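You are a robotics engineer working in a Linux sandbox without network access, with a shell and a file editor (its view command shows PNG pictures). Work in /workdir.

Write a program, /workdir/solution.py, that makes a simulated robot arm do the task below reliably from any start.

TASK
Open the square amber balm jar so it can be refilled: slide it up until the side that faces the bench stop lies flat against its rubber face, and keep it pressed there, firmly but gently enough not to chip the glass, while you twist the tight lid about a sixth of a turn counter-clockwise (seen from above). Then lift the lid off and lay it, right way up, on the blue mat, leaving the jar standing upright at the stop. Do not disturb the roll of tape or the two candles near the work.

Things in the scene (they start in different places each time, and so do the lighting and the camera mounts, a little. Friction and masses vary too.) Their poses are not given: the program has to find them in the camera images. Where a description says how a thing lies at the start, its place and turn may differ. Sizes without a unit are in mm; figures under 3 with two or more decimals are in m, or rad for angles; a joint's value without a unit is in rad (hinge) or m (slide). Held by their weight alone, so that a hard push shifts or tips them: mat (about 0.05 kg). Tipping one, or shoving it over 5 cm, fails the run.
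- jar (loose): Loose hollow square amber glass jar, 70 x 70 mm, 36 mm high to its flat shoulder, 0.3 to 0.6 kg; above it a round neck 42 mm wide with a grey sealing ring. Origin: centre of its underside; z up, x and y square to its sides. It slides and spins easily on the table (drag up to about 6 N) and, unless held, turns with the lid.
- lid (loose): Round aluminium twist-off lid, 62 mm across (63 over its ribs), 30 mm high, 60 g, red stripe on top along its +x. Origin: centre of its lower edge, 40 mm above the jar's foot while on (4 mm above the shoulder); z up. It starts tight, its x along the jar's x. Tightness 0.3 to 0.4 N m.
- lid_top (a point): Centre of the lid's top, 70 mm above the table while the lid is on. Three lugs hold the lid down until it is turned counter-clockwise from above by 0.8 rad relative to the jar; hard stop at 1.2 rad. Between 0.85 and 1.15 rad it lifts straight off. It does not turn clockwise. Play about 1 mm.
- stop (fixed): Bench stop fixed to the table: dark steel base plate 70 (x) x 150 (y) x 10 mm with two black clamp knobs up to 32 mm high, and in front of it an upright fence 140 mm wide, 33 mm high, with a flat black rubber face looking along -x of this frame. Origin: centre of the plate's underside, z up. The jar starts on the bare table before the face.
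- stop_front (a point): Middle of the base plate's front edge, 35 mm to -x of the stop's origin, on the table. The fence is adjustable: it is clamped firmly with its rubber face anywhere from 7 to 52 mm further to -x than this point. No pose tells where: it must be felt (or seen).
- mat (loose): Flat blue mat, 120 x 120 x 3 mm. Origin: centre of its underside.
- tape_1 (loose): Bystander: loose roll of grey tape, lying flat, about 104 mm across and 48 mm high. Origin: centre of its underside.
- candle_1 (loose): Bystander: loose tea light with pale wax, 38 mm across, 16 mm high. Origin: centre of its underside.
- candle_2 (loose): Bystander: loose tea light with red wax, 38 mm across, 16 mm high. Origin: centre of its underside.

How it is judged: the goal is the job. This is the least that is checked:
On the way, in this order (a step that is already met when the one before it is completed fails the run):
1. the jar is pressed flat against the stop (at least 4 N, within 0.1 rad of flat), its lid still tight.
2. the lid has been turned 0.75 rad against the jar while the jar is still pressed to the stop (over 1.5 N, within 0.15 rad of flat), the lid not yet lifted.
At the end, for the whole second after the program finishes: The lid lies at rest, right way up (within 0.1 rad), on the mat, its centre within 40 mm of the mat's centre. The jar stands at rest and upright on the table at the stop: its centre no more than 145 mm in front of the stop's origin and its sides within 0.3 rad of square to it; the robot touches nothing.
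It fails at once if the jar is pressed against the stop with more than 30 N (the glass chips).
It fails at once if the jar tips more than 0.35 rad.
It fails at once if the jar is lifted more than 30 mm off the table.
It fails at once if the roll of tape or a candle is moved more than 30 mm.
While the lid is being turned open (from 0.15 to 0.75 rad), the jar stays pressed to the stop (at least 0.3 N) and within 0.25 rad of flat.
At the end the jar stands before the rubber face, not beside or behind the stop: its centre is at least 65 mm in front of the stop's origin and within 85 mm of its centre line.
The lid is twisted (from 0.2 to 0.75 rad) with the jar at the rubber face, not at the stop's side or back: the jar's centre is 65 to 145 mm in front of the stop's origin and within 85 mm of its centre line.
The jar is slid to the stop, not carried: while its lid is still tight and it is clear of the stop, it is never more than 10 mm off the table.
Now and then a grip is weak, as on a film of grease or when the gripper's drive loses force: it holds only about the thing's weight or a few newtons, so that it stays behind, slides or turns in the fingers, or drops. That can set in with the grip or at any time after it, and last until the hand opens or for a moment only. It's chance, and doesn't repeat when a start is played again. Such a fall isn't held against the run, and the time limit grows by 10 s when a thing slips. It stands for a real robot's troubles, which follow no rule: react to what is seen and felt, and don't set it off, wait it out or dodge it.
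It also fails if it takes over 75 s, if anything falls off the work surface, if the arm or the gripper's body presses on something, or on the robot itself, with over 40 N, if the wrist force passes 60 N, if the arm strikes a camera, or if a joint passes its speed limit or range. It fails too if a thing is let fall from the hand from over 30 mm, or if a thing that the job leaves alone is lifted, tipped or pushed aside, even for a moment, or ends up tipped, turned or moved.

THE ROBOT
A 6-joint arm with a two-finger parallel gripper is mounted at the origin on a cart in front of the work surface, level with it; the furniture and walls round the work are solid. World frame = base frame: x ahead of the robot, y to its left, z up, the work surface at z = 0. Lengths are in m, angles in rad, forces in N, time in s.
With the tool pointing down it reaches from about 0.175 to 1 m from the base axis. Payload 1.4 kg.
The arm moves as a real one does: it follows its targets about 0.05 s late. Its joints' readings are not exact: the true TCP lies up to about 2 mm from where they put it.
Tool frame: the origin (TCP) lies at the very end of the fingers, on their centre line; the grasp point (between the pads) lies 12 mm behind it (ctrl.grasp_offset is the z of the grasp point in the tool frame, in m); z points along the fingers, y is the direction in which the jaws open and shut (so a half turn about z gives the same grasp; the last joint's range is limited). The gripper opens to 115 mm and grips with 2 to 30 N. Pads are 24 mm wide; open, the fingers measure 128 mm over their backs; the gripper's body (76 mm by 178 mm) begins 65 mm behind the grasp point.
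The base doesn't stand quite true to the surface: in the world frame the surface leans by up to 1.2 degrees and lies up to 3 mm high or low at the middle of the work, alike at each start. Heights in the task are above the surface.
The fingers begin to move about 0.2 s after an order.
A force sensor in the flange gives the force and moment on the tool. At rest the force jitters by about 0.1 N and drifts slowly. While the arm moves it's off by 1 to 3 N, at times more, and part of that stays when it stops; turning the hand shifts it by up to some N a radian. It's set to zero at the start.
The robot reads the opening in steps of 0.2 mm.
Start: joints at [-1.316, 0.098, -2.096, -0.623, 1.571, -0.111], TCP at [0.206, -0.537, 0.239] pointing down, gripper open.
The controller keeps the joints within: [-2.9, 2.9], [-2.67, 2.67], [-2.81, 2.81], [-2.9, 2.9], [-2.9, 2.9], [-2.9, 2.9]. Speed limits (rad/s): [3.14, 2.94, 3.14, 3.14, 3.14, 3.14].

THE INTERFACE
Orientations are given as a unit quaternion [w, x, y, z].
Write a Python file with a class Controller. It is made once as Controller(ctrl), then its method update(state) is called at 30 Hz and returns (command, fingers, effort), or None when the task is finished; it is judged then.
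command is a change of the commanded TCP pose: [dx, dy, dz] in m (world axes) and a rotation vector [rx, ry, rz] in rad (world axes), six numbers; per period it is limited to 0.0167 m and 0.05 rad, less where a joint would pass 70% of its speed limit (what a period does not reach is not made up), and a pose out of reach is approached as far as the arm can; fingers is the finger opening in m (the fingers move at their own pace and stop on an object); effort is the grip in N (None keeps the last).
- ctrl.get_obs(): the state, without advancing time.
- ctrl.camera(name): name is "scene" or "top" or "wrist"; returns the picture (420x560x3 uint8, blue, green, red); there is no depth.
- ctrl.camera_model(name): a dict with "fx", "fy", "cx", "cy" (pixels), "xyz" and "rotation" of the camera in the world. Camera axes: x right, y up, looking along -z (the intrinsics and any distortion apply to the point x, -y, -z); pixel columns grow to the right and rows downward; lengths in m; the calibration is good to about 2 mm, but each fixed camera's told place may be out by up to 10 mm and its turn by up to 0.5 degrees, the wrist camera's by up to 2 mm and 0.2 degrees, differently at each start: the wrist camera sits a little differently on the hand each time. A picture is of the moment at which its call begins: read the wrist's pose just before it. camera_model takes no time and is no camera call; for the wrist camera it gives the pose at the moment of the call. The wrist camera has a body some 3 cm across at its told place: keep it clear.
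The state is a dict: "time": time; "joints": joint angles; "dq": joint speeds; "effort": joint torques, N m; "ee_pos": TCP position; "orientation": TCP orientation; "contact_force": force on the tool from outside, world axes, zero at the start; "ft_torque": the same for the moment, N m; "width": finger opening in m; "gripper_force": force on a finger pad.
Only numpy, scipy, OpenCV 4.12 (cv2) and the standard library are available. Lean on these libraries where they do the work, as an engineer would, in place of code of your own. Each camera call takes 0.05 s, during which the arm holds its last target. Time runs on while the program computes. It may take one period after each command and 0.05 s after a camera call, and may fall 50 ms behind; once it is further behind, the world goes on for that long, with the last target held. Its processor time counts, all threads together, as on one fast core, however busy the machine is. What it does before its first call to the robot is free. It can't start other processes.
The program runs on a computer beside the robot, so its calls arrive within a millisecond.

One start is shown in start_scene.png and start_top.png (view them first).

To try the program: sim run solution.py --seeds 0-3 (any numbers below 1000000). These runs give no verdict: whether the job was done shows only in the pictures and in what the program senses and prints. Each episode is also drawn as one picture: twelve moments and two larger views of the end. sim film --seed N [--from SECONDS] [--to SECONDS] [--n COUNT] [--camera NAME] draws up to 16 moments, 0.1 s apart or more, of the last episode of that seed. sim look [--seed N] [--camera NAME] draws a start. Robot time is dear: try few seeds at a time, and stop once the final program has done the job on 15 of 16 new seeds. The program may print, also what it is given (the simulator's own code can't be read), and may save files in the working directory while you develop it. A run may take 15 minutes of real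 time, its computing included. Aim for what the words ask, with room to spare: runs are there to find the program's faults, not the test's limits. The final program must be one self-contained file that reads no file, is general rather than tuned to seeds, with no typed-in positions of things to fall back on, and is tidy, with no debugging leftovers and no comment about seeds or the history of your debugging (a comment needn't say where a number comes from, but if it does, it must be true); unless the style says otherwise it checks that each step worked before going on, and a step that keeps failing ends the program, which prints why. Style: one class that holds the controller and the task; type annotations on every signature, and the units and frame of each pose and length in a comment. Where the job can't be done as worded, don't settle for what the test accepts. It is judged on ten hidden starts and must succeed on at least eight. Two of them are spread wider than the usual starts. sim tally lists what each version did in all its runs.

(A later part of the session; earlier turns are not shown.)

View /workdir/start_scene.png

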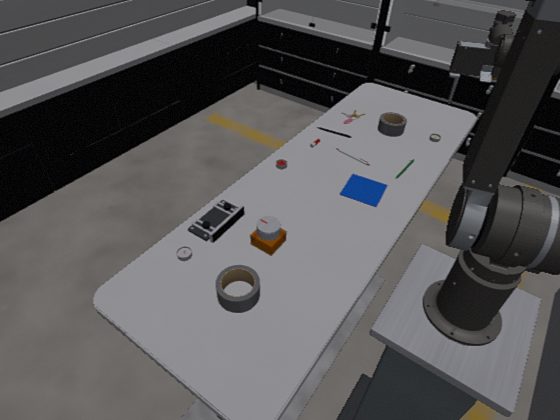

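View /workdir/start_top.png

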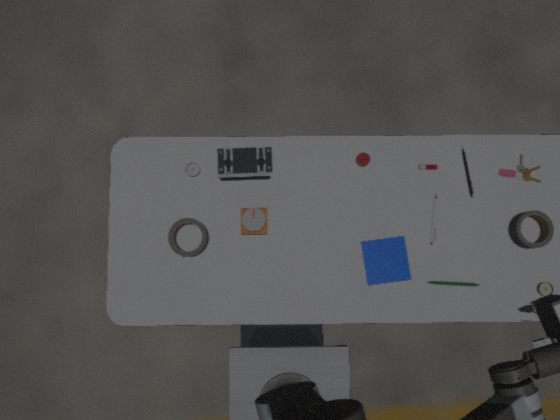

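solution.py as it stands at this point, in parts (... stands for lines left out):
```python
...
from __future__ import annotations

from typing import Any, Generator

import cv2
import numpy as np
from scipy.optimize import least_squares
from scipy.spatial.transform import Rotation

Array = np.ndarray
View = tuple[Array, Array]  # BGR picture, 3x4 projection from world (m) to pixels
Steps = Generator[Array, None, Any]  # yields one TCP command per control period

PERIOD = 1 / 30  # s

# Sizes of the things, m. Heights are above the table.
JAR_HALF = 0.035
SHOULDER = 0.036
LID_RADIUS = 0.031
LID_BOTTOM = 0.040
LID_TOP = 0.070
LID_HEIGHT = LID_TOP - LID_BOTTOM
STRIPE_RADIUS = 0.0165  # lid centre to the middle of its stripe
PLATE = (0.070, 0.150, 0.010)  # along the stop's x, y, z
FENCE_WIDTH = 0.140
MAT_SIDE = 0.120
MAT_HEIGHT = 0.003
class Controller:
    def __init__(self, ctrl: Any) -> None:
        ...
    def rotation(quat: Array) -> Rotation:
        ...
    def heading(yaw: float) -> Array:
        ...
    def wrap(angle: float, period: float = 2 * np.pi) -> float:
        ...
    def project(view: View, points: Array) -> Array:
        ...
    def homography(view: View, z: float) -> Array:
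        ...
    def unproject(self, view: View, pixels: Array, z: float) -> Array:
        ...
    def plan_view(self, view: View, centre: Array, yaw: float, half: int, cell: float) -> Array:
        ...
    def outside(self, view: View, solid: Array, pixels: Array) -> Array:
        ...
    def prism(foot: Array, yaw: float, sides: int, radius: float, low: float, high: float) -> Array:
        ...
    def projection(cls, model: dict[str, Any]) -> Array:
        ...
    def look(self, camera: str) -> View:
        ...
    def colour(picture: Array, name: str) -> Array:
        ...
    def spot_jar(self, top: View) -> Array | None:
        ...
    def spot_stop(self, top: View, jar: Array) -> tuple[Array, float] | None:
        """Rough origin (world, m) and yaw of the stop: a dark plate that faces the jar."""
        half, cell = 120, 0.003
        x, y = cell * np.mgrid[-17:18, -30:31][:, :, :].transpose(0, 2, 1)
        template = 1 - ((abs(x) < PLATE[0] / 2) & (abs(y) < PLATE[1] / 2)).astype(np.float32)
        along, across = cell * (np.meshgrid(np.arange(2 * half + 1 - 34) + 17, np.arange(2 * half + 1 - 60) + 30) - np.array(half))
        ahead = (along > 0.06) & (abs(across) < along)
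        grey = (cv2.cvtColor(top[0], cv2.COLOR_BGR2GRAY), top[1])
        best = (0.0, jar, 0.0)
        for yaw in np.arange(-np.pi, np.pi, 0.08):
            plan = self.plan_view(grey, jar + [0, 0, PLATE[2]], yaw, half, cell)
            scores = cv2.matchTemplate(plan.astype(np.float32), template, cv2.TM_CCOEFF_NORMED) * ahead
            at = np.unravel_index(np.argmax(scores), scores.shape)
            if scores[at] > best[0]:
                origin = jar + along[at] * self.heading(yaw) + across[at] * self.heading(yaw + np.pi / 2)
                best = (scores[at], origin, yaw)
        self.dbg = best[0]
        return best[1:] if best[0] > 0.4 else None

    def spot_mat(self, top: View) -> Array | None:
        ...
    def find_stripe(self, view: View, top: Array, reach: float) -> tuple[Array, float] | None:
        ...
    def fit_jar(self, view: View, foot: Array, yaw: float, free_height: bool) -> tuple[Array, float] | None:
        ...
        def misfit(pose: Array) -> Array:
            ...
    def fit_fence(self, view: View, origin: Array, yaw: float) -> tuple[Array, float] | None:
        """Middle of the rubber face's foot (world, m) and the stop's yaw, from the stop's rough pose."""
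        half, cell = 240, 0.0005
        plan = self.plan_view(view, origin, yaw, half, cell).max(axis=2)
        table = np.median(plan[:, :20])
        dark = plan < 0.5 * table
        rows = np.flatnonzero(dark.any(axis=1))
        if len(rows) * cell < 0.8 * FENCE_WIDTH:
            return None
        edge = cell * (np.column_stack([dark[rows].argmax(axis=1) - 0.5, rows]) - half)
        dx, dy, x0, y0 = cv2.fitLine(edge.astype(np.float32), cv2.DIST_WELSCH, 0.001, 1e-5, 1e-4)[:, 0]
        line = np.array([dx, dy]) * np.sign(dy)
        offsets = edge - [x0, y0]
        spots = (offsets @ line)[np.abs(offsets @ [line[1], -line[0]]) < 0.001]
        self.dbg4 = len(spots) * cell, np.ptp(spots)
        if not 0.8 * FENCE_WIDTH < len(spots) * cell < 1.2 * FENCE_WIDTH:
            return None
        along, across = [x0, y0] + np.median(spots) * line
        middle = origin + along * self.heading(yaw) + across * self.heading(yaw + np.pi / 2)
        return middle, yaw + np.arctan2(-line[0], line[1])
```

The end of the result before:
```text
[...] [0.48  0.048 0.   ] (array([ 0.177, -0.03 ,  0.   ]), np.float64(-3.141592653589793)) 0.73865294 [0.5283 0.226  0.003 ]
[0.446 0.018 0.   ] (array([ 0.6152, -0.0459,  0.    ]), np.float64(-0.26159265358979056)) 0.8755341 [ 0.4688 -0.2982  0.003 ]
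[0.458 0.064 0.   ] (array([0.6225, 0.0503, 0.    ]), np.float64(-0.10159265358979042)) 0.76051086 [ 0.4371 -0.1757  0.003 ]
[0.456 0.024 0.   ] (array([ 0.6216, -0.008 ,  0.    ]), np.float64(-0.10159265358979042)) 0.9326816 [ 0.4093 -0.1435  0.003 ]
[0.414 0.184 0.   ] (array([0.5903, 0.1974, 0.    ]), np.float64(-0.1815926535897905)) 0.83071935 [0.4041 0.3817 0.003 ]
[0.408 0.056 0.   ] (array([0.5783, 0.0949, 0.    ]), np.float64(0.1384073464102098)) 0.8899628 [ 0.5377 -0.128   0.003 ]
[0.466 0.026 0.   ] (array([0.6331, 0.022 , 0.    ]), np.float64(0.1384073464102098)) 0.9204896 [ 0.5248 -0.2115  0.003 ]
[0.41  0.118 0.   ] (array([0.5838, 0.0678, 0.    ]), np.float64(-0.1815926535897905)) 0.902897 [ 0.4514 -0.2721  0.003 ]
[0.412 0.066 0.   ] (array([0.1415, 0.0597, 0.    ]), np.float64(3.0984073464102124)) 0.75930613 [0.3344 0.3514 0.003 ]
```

```bash
cd /workdir; sed -i 's/for yaw in np.arange(-np.pi, np.pi, 0.08):/for yaw in np.arctan2(jar[1], jar[0]) + np.arange(-1.5, 1.5, 0.05):/' solution.py; cat > an3.py <<'E'
import pickle,glob,cv2,numpy as np,time
from solution import *
c=Controller(None);r=[]
for f in sorted(glob.glob('d/p_*.pk')):
    P=pickle.load(open(f,'rb')); V=[(p[3],c.projection(p[2])) for p in P]
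    j=c.spot_jar(V[0]); s=c.spot_stop(V[0],j);print(s,c.dbg)
    p=c.plan_view(V[2],s[0],s[1],240,.0005).max(2); r.append(np.vstack([p,(p<0.5*np.median(p[:,:20]))*np.uint8(255)]))
cv2.imwrite('m.png',np.hstack(r))
E
python3 an3.py
```

View /workdir/m.png

```text
(array([ 0.60863001, -0.02107666,  0.        ]), np.float64(-0.2545454232410581)) 0.90432405
(array([ 0.59496845, -0.03536531,  0.        ]), np.float64(-0.3000416042780562)) 0.8913799
(array([0.64867408, 0.04758534, 0.        ]), np.float64(0.25080370405822316)) 0.7876497
(array([0.64479652, 0.05619196, 0.        ]), np.float64(0.049668652491163326)) 0.7070881
```

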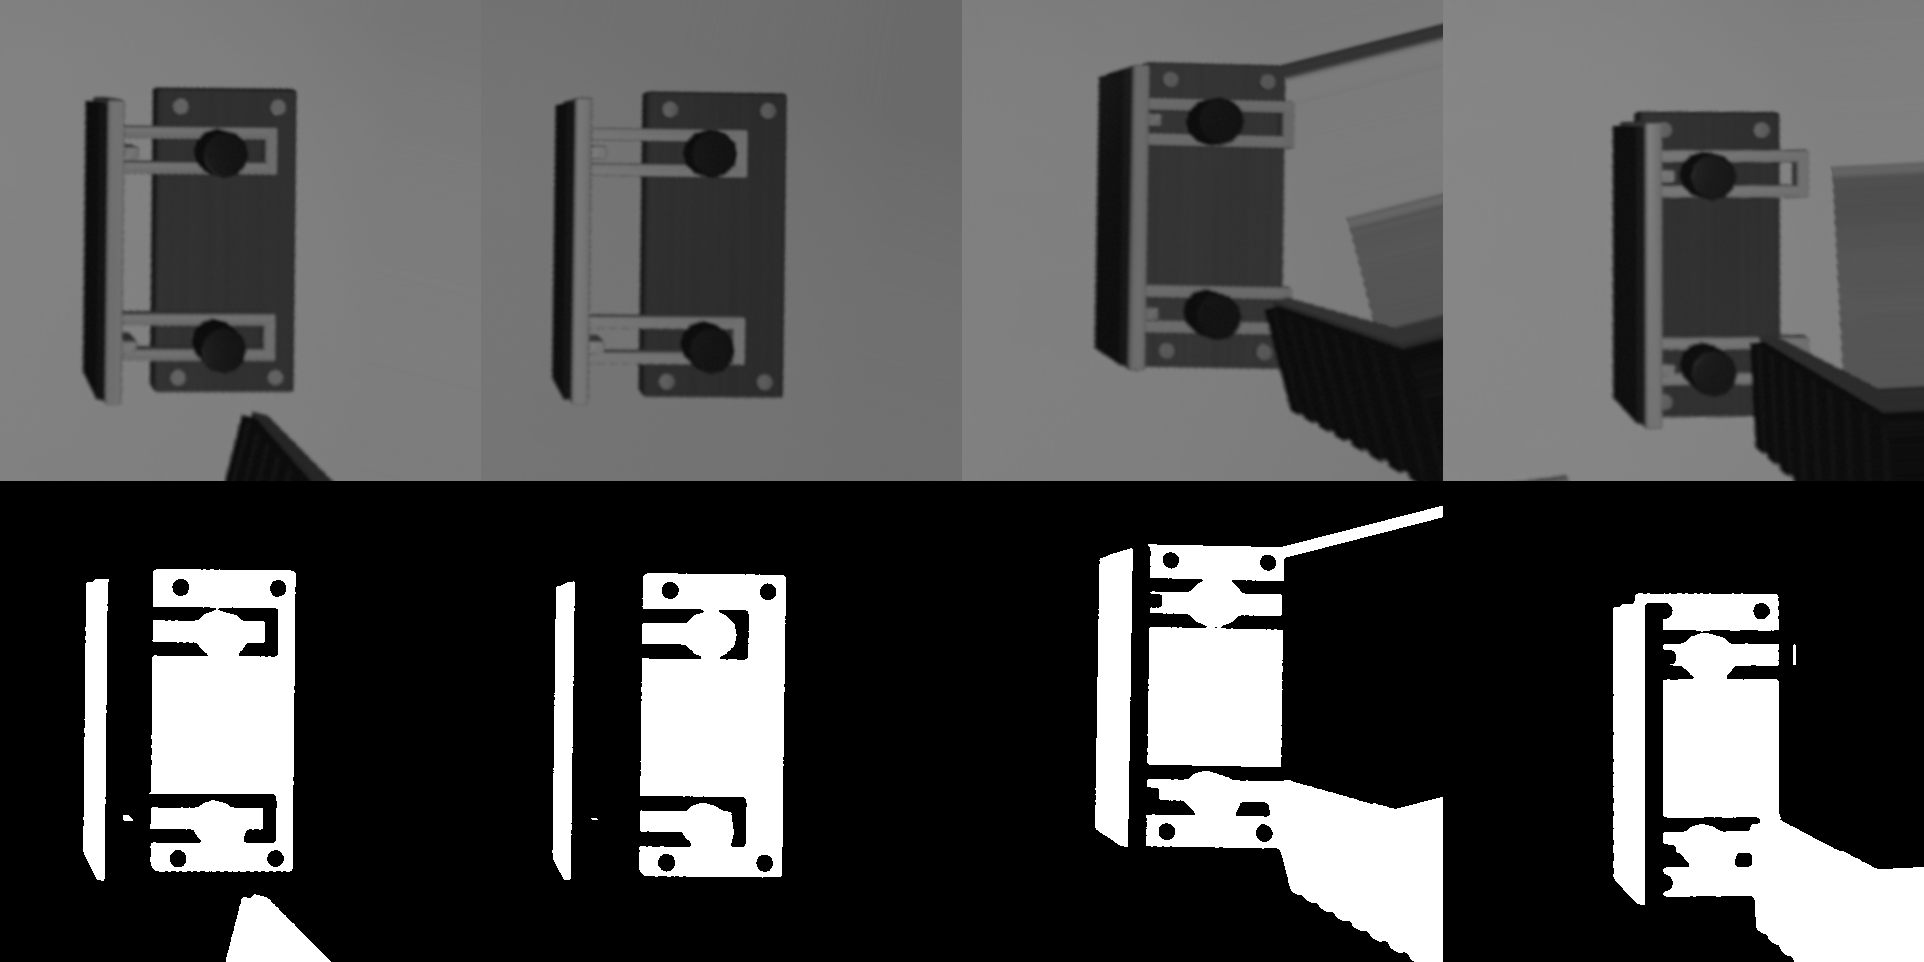

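```bash
cd /workdir; python3 - <<'E'
s=open('solution.py').read()
s=s[:s.index("        plan = self.plan_view(view, origin, yaw, half, cell).max")]+'''        plan = self.plan_view(view, origin, yaw, half, cell).max(axis=2)[:, :half]
        dark = plan < 0.5 * np.median(plan[:, :20])
        rows = np.flatnonzero(dark.any(axis=1))
        if len(rows) * cell < 0.8 * FENCE_WIDTH:
            return None
        along, across = cell * (dark[rows].argmax(axis=1) - 0.5 - half), cell * (rows - half)
        on_edge = np.abs(along - np.polyval(siegelslopes(along, across), across)) < 0.001
        if not 0.8 * FENCE_WIDTH < on_edge.sum() * cell < 1.2 * FENCE_WIDTH:
            return None
        slope, _ = np.polyfit(across[on_edge], along[on_edge], 1)
        middle = along[on_edge].mean() * self.heading(yaw) + across[on_edge].mean() * self.heading(yaw + np.pi / 2)
        return origin + middle, yaw - np.arctan(slope)
'''
s=s.replace("import Rotation\n","import Rotation\nfrom scipy.stats import siegelslopes\n")
open('solution.py','w').write(s)
E
cat > exp_tail.py <<'E'

import pickle
np.set_printoptions(precision=4,suppress=True,linewidth=200)
Base=Controller
class Controller(Base):
    def __init__(s,c):
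        s.ctrl=c; s.st=c.get_obs(); s.pos=s.st['ee_pos'].copy(); s.yaw=s.myaw(); s.w=0.115; s.g=s.run(); s.log=[]; s.pics=[]; s.tag=''
    def myaw(s):
        x=s.rotation(s.st['orientation']).apply([1,0,0]); return np.arctan2(x[1],x[0])
    def update(s,st):
        s.st=st; s.log.append((s.tag,st,s.pos.copy(),s.yaw,s.myaw()))
        d=next(s.g,None)
        if d is None:
            pickle.dump((s.log,s.pics,s.n),open(f'd/e_{int(s.j0[0]*1000)}.pk','wb')); return None
        return d,s.w,30
    def look(s,n):
        v=Base.look(s,n); s.pics.append((s.tag,s.st,v)); return v
    def step(s,d,r=0.):
        s.pos=s.pos+d; s.yaw+=r; yield np.r_[d,0,0,r]
    def wait(s,t):
        for _ in range(int(t*30)): yield np.zeros(6)
    def move(s,p,yaw,v=0.35,w=1.2):
        d=p-s.pos;r=yaw-s.yaw
        n=int(max(np.linalg.norm(d)/v,abs(r)/w,0.25)*1.57*30)
        for k in np.diff((1-np.cos(np.linspace(0,np.pi,n+1)))/2): yield from s.step(d*k,r*k)
        yield from s.wait(0.27)
    def run(s):
        up=np.array([0,0,1.]);top=s.look('top'); j=s.spot_jar(top); s.j0=j; o,th=s.spot_stop(top,j)
        n=s.heading(th); l=s.heading(th+np.pi/2)
        s.tag='survey'
        yield from s.move(o-0.17*n+0.045*l+0.2*up,th-np.pi/2)
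        v=s.look('wrist'); st=s.find_stripe(v,j+0.07*up,0.05); j,jy=s.fit_jar(v,j,st[1],True); f,th=s.fit_fence(v,np.r_[o[:2],j[2]],th)
        n=s.heading(th); l=s.heading(th+np.pi/2); jy=th+s.wrap(jy-th,np.pi/2); s.n=n
        print('jar',j,jy,'fence',f,th)
        s.tag='cal'; s.w=0.01
        for dy in (0.5,0,-0.5):
            yield from s.move(j+0.09*up,jy-np.pi/2+dy); r=s.fit_jar(s.look('wrist'),j,jy,True); print(r,s.dbg3,s.st['contact_force'],s.st['ee_pos']-s.pos)
        s.tag='touch'; f0=s.st['contact_force'][2]
        while s.st['contact_force'][2]-f0<4: yield from s.step(-0.0004*up)
        yield from s.wait(0.3); print('touch',s.st['ee_pos']-0.07*up,s.st['contact_force'][2]-f0); z=s.st['ee_pos'][2]-0.07
        yield from s.move(j+0.09*up,s.yaw); s.w=0.095; yield from s.wait(1.0)
        j,jy=s.fit_jar(s.look('wrist'),np.r_[j[:2],z],jy,False); print(j,jy)
        s.tag='down'; yield from s.move(j+0.043*up,s.yaw,0.1)
        print(s.fit_jar(s.look('wrist'),j,jy,True),s.dbg3,s.st['ee_pos'])
        f0=s.st['contact_force'].copy()
        s.tag='close'; s.w=0.04; yield from s.wait(1.2)
        print(s.fit_jar(s.look('wrist'),j,jy,True),s.dbg3,s.st['ee_pos'],s.st['width'])
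        s.tag='slide'
        yield from s.move(np.r_[(f-0.043*n)[:2],s.pos[2]],s.yaw+th-jy,0.06,0.5)
        r=s.fit_jar(s.look('wrist'),s.st['ee_pos']*[1,1,0]+z*up,th,False);print(r,s.dbg3,s.st['ee_pos'],(f-r[0])@n-0.035)
        s.tag='press'
        while -(s.st['contact_force']-f0)@n<16: yield from s.step(0.0002*n)
        yield from s.wait(0.5)
        s.tag='twist'
        for k in range(5):
            v=s.look('wrist');r=s.fit_jar(v,s.st['ee_pos']*[1,1,0]+z*up,th,False);st=s.find_stripe(v,s.st['ee_pos']*[1,1,0]+(z+.07)*up,0.04);print(r,s.dbg3,st,s.myaw(),(f-r[0])@n-0.035)
            if k<4: yield from s.move(s.pos,s.yaw+0.255,w=0.5)
        s.tag='unload'; yield from s.move(s.pos-0.003*n,s.yaw,0.01)
        s.tag='lift'; yield from s.move(s.pos+0.045*up,s.yaw,0.05);s.look('wrist')
E
cat solution.py exp_tail.py > exp.py; sim run exp.py --seeds 0-1
cat > plot.py <<'E'
import pickle,sys,glob,numpy as np,cv2
def plot(series,t,tags,W=1700,H=170):
    out=[]
    for name,ys in series:
        im=np.full((H,W,3),255,np.uint8); lo=min(y.min() for y in ys);hi=max(y.max() for y in ys)+1e-9
        X=(t-t[0])/(t[-1]-t[0])*(W-1)
        for i in range(1,len(t)):
            if tags[i]!=tags[i-1]: cv2.line(im,(int(X[i]),0),(int(X[i]),H),(200,200,200)); cv2.putText(im,f'{tags[i]} {t[i]:.1f}',(int(X[i]),H-5),0,0.4,(90,90,90))
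        y0=int((hi-0)/(hi-lo)*(H-1)); cv2.line(im,(0,y0),(W,y0),(200,200,200))
        for y,c in zip(ys,[(0,0,220),(0,160,0),(220,0,0)]): cv2.polylines(im,[np.c_[X,(hi-y)/(hi-lo)*(H-1)].astype(np.int32)],False,c,1,cv2.LINE_AA)
        cv2.putText(im,f'{name} [{lo:.3f},{hi:.3f}]',(5,15),0,0.55,(0,0,0)); im[-1]=0; out.append(im)
    return np.vstack(out)
if __name__=='__main__':
  o=[]
  for f in sys.argv[2:]:
    log,pics,n=pickle.load(open(f,'rb')); log=[e for e in log if e[1]['time']>float(sys.argv[1])]
    B=np.array([n,[-n[1],n[0],0],[0,0,1]]); g=lambda k:np.array([e[1][k] for e in log])
    o.append(plot([('F n,l,z',(g('contact_force')@B.T).T),('T',(g('ft_torque')@B.T).T),('cmd-meas mm',(1000*(np.array([e[2] for e in log])-g('ee_pos'))@B.T).T),('width',[g('width')*1000]),('gf',[g('gripper_force')])],g('time'),[e[0] for e in log]))
  cv2.imwrite('m.png',np.vstack(o))
E
python3 plot.py 3 d/e_*.pk
```

View /workdir/m.png

```text
seed 0: ran (24.12 s)
  peaks (forces smoothed over 0.04 s; joint_speed as a share of its limit): {'wrist_N': 42.47, 'joint_speed': 0.44}
  printed:
    jar [ 0.4335  0.0229 -0.0013] -0.2582505123293158 fence [ 0.5164 -0.0103 -0.0013] -0.2876089177481265
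    (array([0.4324, 0.0227, 0.001 ]), np.float64(-0.25975335417671874)) (np.float64(0.961864406779661), 236) [ 0.6931  0.0369 -0.1045] [ 0.0014 -0.0012  0.0029]
    (array([ 0.4332,  0.0232, -0.    ]), np.float64(-0.2598901359967153)) (np.float64(0.9422382671480144), 277) [ 3.2779 -2.2199 -0.4366] [ 0.0008 -0.0009  0.0016]
    (array([0.434 , 0.0232, 0.0009]), np.float64(-0.2603407751283397)) (np.float64(0.980544747081712), 257) [ 5.9154 -4.9142 -0.0455] [ 0.0005 -0.0008  0.0011]
    touch [0.4344 0.0221 0.0023] 9.639545599592477
    [0.4336 0.0231 0.0023] -0.2574810883429699
    (array([0.4336, 0.0231, 0.0017]), np.float64(-0.25943222383151826)) (np.float64(0.9365079365079365), 315) [0.4343 0.0222 0.0469]
    (array([0.4334, 0.0232, 0.0018]), np.float64(-0.2612258047716451)) (np.float64(0.8815331010452961), 287) [0.4343 0.0223 0.0471] 0.061601
    (array([0.4732, 0.0025, 0.0023]), np.float64(-0.2901766272460674)) (np.float64(0.6588628762541806), 299) [0.4755 0.0011 0.0461] 0.010064271092026525
    (array([ 0.4821, -0.0002,  0.0023]), np.float64(-0.2956818519715611)) (np.float64(0.6179401993355482), 301) (array([ 0.4985, -0.0056,  0.0723]), np.float64(2.851612197879263)) -2.358678032688455 0.0007185023822836381
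    (array([ 0.4818, -0.0002,  0.0023]), np.float64(-0.29465794241095267)) (np.float64(0.7237354085603113), 257) (array([ 0.4988, -0.0017,  0.0723]), np.float64(3.1021043910431914)) -2.1046651975545423 0.0009841091705772298
    (array([ 0.482 , -0.0005,  0.0023]), np.float64(-0.29767228018454156)) (np.float64(0.7391304347826086), 276) (array([0.4981, 0.002 , 0.0723]), np.float64(-2.925267093358621)) -1.8496655908753068 0.0007233054443086806
    (array([ 0.4816, -0.0008,  0.0023]), np.float64(-0.29446462851896066)) (np.float64(0.7831325301204819), 249) (array([0.4966, 0.0057, 0.0723]), np.float64(-2.6640749766923904)) -1.5947505467537197 0.0010423423336437046
    (array([ 0.4814, -0.0013,  0.0023]), np.float64(-0.2952584502349552)) (np.float64(0.7489711934156379), 243) (array([0.4944, 0.0082, 0.0723]), np.float64(-2.4082754483967754)) -1.339647856948646 0.001047728768161657
seed 1: ran (24.75 s)
  peaks (forces smoothed over 0.04 s; joint_speed as a share of its limit): {'wrist_N': 33.01, 'joint_speed': 0.45}
  printed:
    jar [ 0.4782  0.0135 -0.0026] 0.30540316579184773 fence [ 0.6019  0.0214 -0.0026] 0.2671943111888749
    (array([ 0.477 ,  0.0137, -0.0007]), np.float64(0.3034715042822541)) (np.float64(0.9409448818897638), 254) [ 1.3178  1.5469 -0.1577] [ 0.0012 -0.0013  0.0031]
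    (array([ 0.4776,  0.014 , -0.0012]), np.float64(0.30522330178279894)) (np.float64(0.8960573476702509), 279) [-0.043   0.0773  0.6145] [ 0.0005 -0.0009  0.0015]
    (array([ 0.4784,  0.0135, -0.0009]), np.float64(0.2997697227381125)) (np.float64(0.8725868725868726), 259) [-2.8831 -0.6144  0.3436] [ 0.0003 -0.0008  0.001 ]
    touch [0.4793 0.0127 0.0013] 11.350006873020225
    [0.4782 0.013  0.0013] 0.30600881460375423
    (array([ 0.4783,  0.0131, -0.0001]), np.float64(0.3023774417707697)) (np.float64(0.89171974522293), 314) [0.4788 0.0123 0.0459]
    (array([ 0.4783,  0.0131, -0.0001]), np.float64(0.302801517032072)) (np.float64(0.6610738255033557), 298) [0.4789 0.0122 0.046 ] 0.061601
    (array([0.5597, 0.0099, 0.0013]), np.float64(0.2763057459872063)) (np.float64(0.6094276094276094), 297) [0.5607 0.0093 0.0452] 0.008808488971420864
    (array([0.5667, 0.012 , 0.0013]), np.float64(0.2608025435038199)) (np.float64(0.5960264900662252), 302) (array([0.5836, 0.0148, 0.0713]), np.float64(-2.8754451767123466)) -1.804603699377757 0.0014828645622614808
    (array([0.5666, 0.0121, 0.0013]), np.float64(0.2666601921363231)) (np.float64(0.7182539682539683), 252) (array([0.5822, 0.0186, 0.0713]), np.float64(-2.6221804956291566)) -1.551018672849068 0.0016026919320306296
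    (array([0.5673, 0.0124, 0.0013]), np.float64(0.26525626344276293)) (np.float64(0.6654411764705882), 272) (array([0.58  , 0.022 , 0.0713]), np.float64(-2.367452091280221)) -1.296012790641989 0.0008041274503643794
    (array([0.5674, 0.0124, 0.0013]), np.float64(0.2588685115743022)) (np.float64(0.6183206106870229), 262) (array([0.577 , 0.0246, 0.0713]), np.float64(1.0311166199910333)) -1.040969449163408 0.0007036938793172978
    (array([0.5675, 0.0122, 0.0013]), np.float64(0.24692098819034536)) (np.float64(0.6582278481012658), 237) (array([0.5735, 0.0263, 0.0713]), np.float64(1.2844639735356318)) -0.7860392426165861 0.0006630044330736551
seed 0 drawn, picture: /workdir/pics/film_7_0.png
seed 1 drawn, picture: /workdir/pics/film_7_1.png
2 run
```

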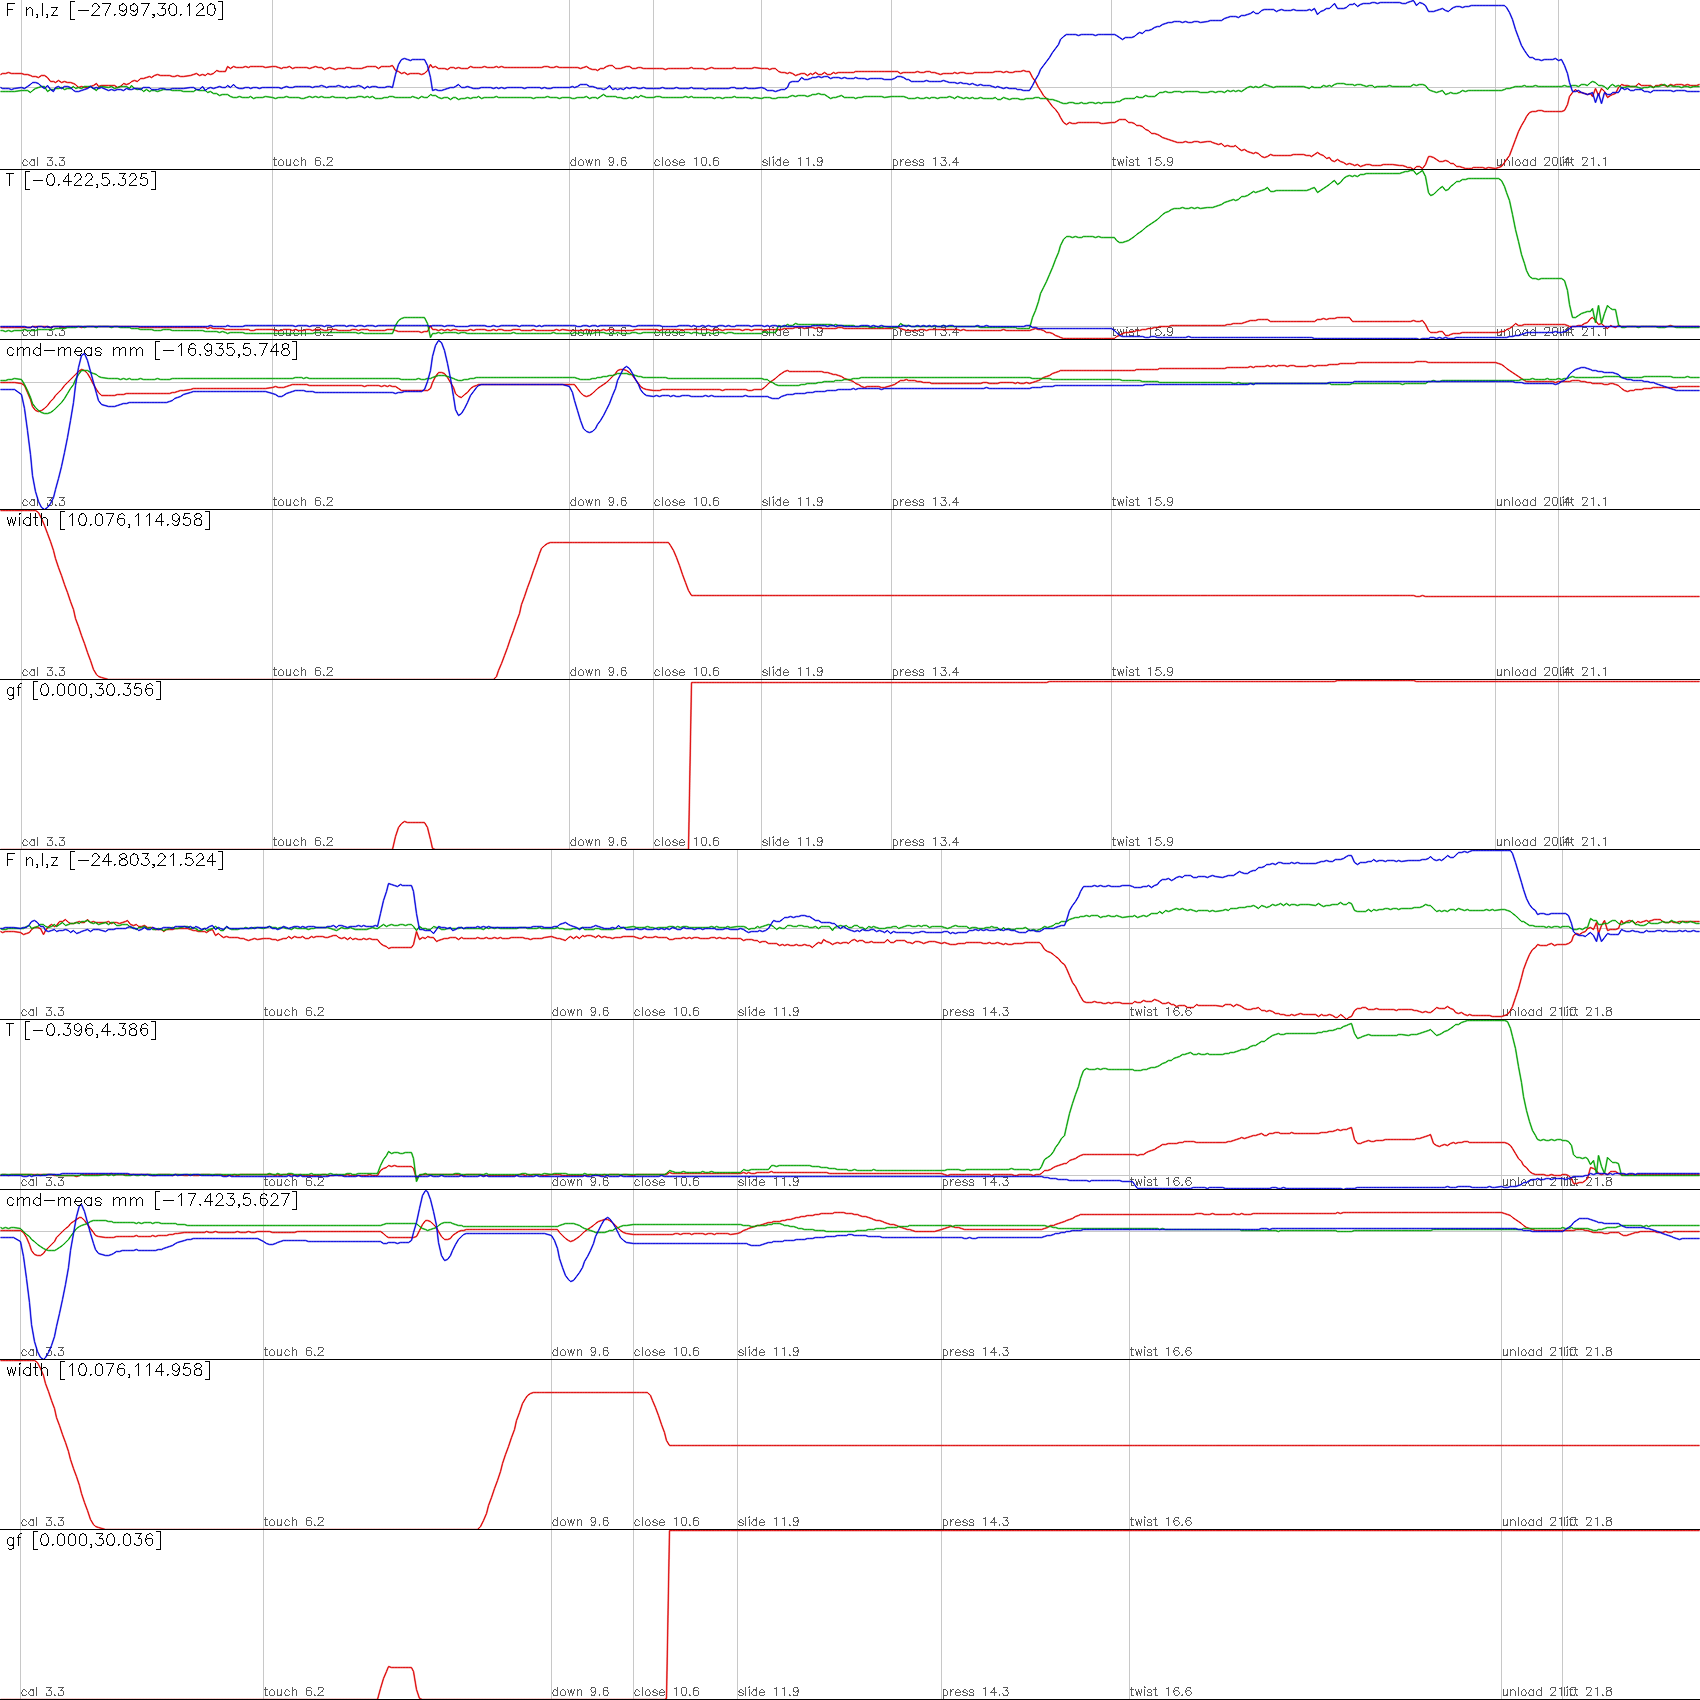

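```bash
cd /workdir; python3 -c "
import pickle,glob,cv2,numpy as np
r=[]
for f in sorted(glob.glob('d/e_*.pk')):
    log,P,n=pickle.load(open(f,'rb')); ims=[P[i][2][0] for i in (1,7,9,11,13,14)]; r+=[np.hstack(ims[:3]),np.hstack(ims[3:])]
cv2.imwrite('m.png',np.vstack(r))"
```

View /workdir/m.png

View /workdir/pics/film_7_0.png

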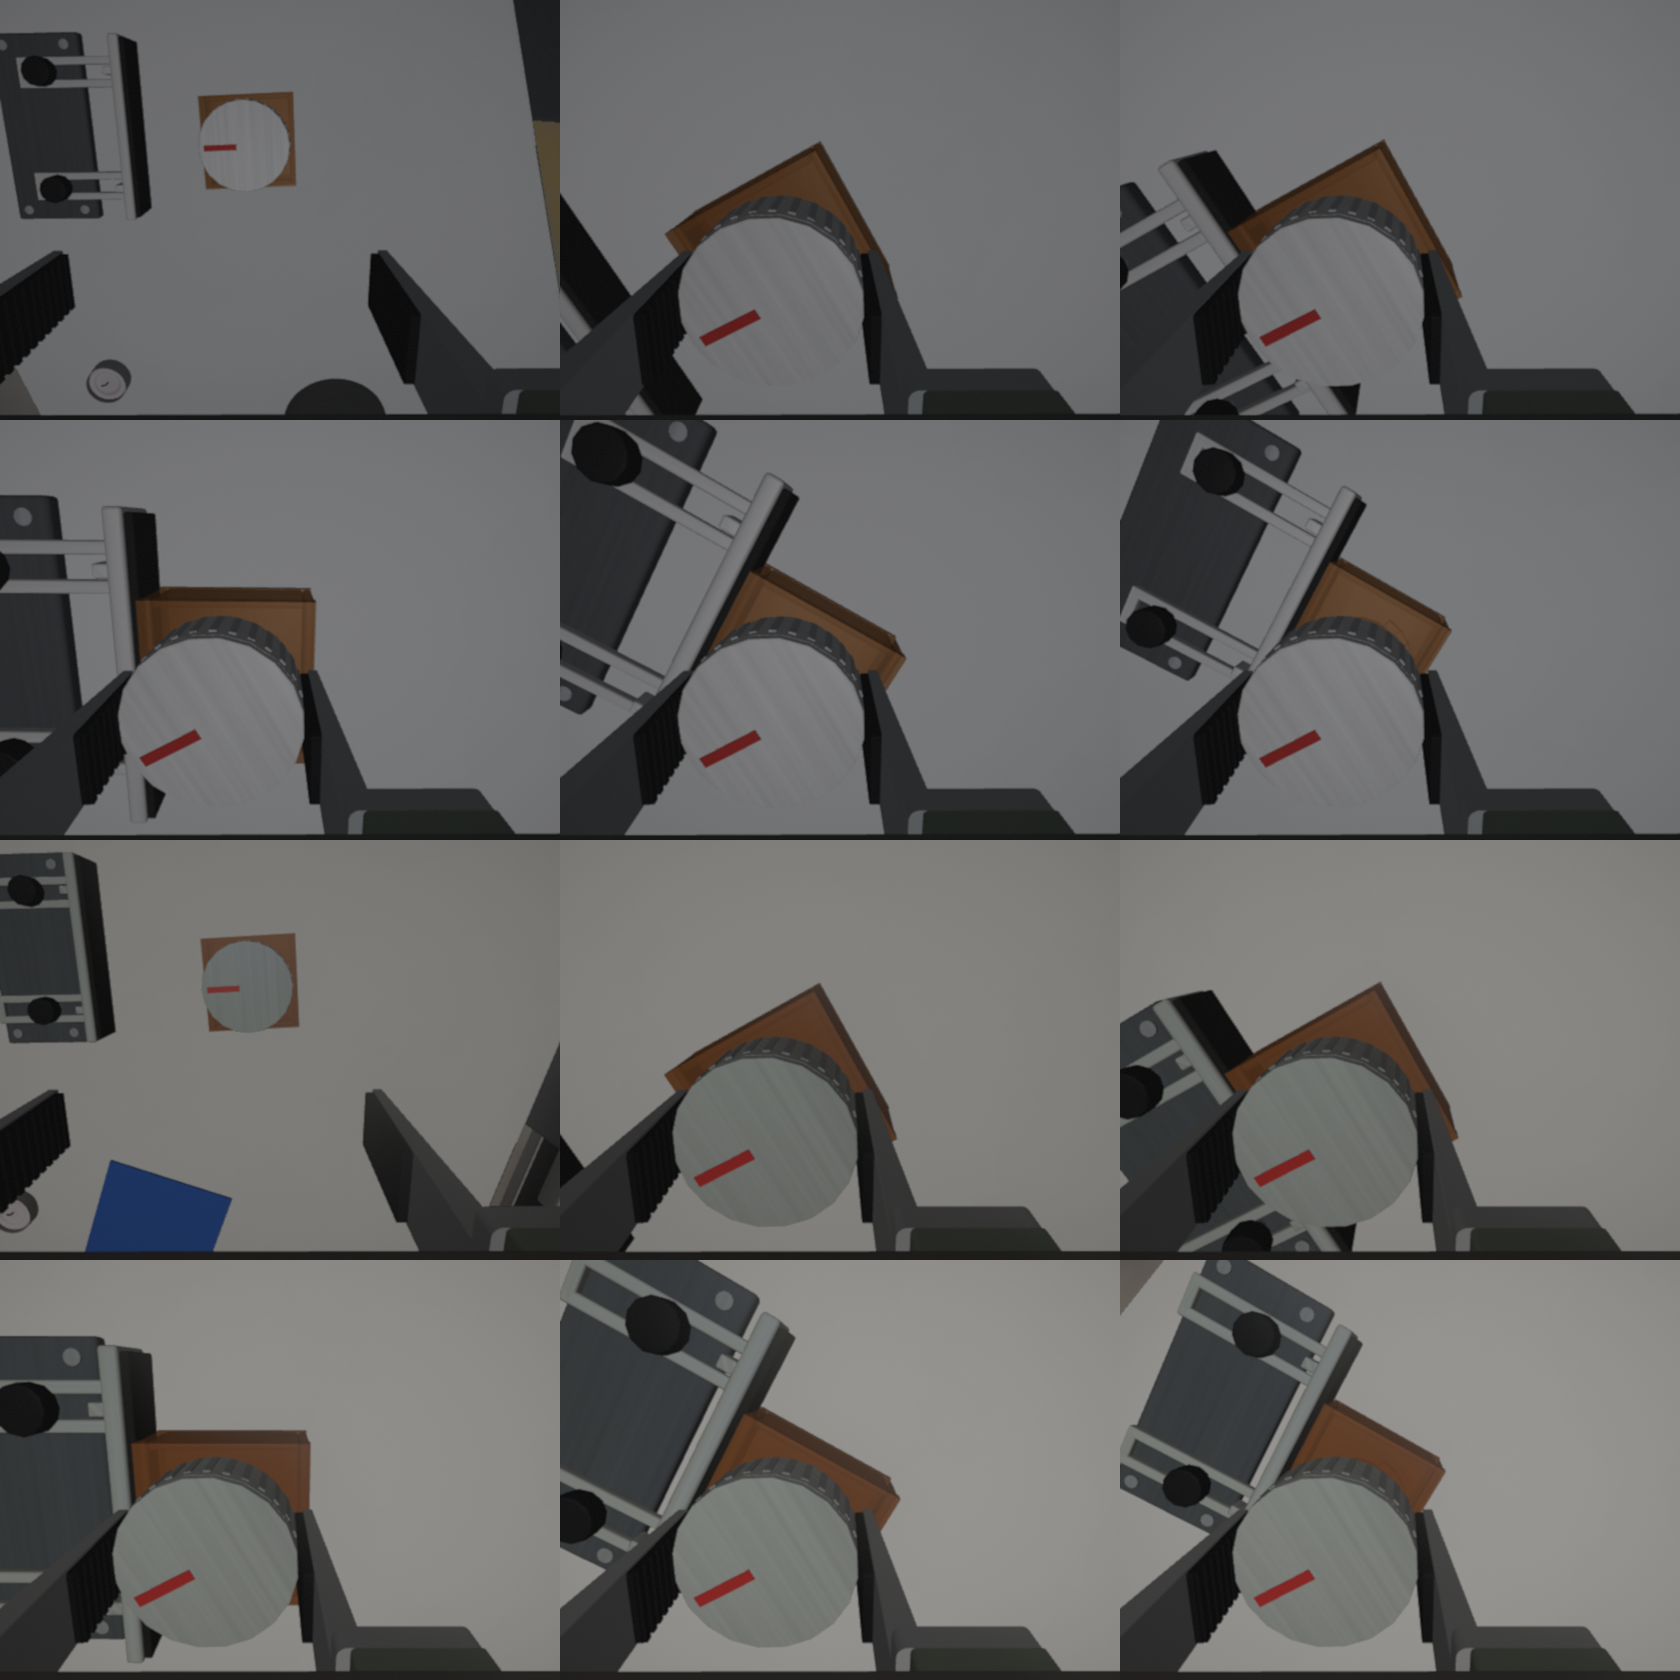

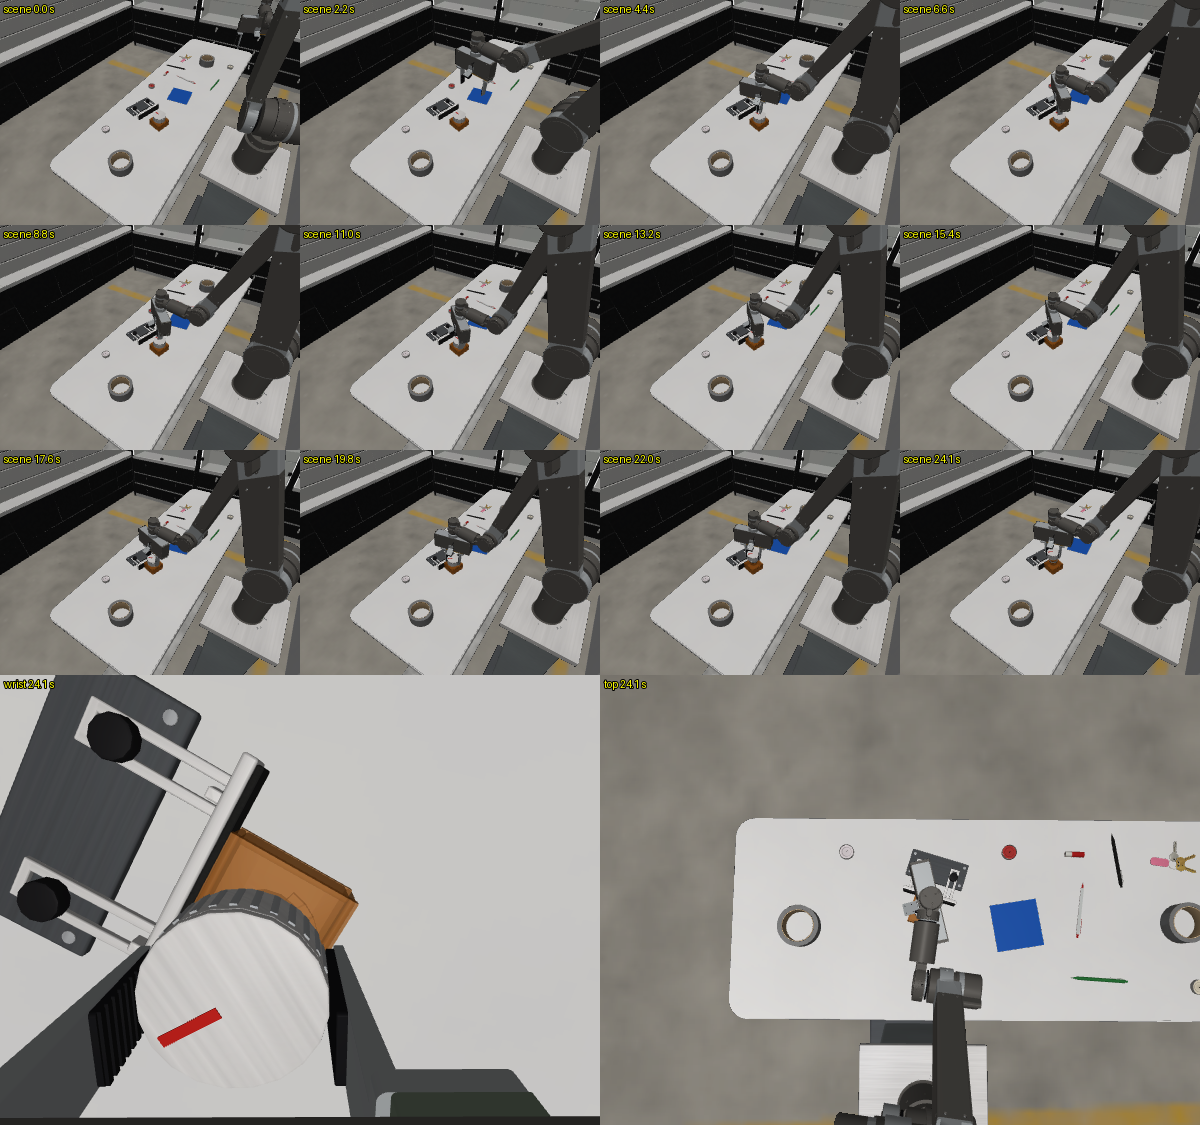

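```bash
cd /workdir; cat > an4.py <<'E'
import pickle,glob,numpy as np
from plot import *
np.set_printoptions(precision=2,suppress=True)
o=[]
for f in sorted(glob.glob('d/e_*.pk')):
    log,P,n=pickle.load(open(f,'rb')); L=[e for e in log if e[0] in('','survey','cal')]+log[-8:]
    y=np.array([e[4] for e in L]);F=np.array([e[1]['contact_force'] for e in L]);z=F[:,0]+1j*F[:,1]
    ps=[]
    for A in (np.c_[np.ones_like(y),y],np.c_[np.ones_like(y),np.exp(1j*y)]):
        c=np.linalg.lstsq(A.astype(complex),z,rcond=None)[0];print(c,np.std(z-A@c)); ps.append(A@c)
    t=np.arange(len(y))/30
    o.append(plot([('x',[F[:,0],ps[0].real,ps[1].real]),('y',[F[:,1],ps[0].imag,ps[1].imag]),('z',[F[:,2]]),('yaw',[y])],t,[e[0] for e in L]))
cv2.imwrite('m.png',np.vstack(o))
E
python3 an4.py
```

View /workdir/m.png

```text
[-7.39+5.3j -5.99+4.2j] 0.7939557582828081
[-1.28-7.82j -6.78+3.46j] 0.6689349937345355
[4.53+3.94j 3.88+3.04j] 0.6820209443817089
[-3.19+4.24j  4.92+1.46j] 0.6241794755223956
```

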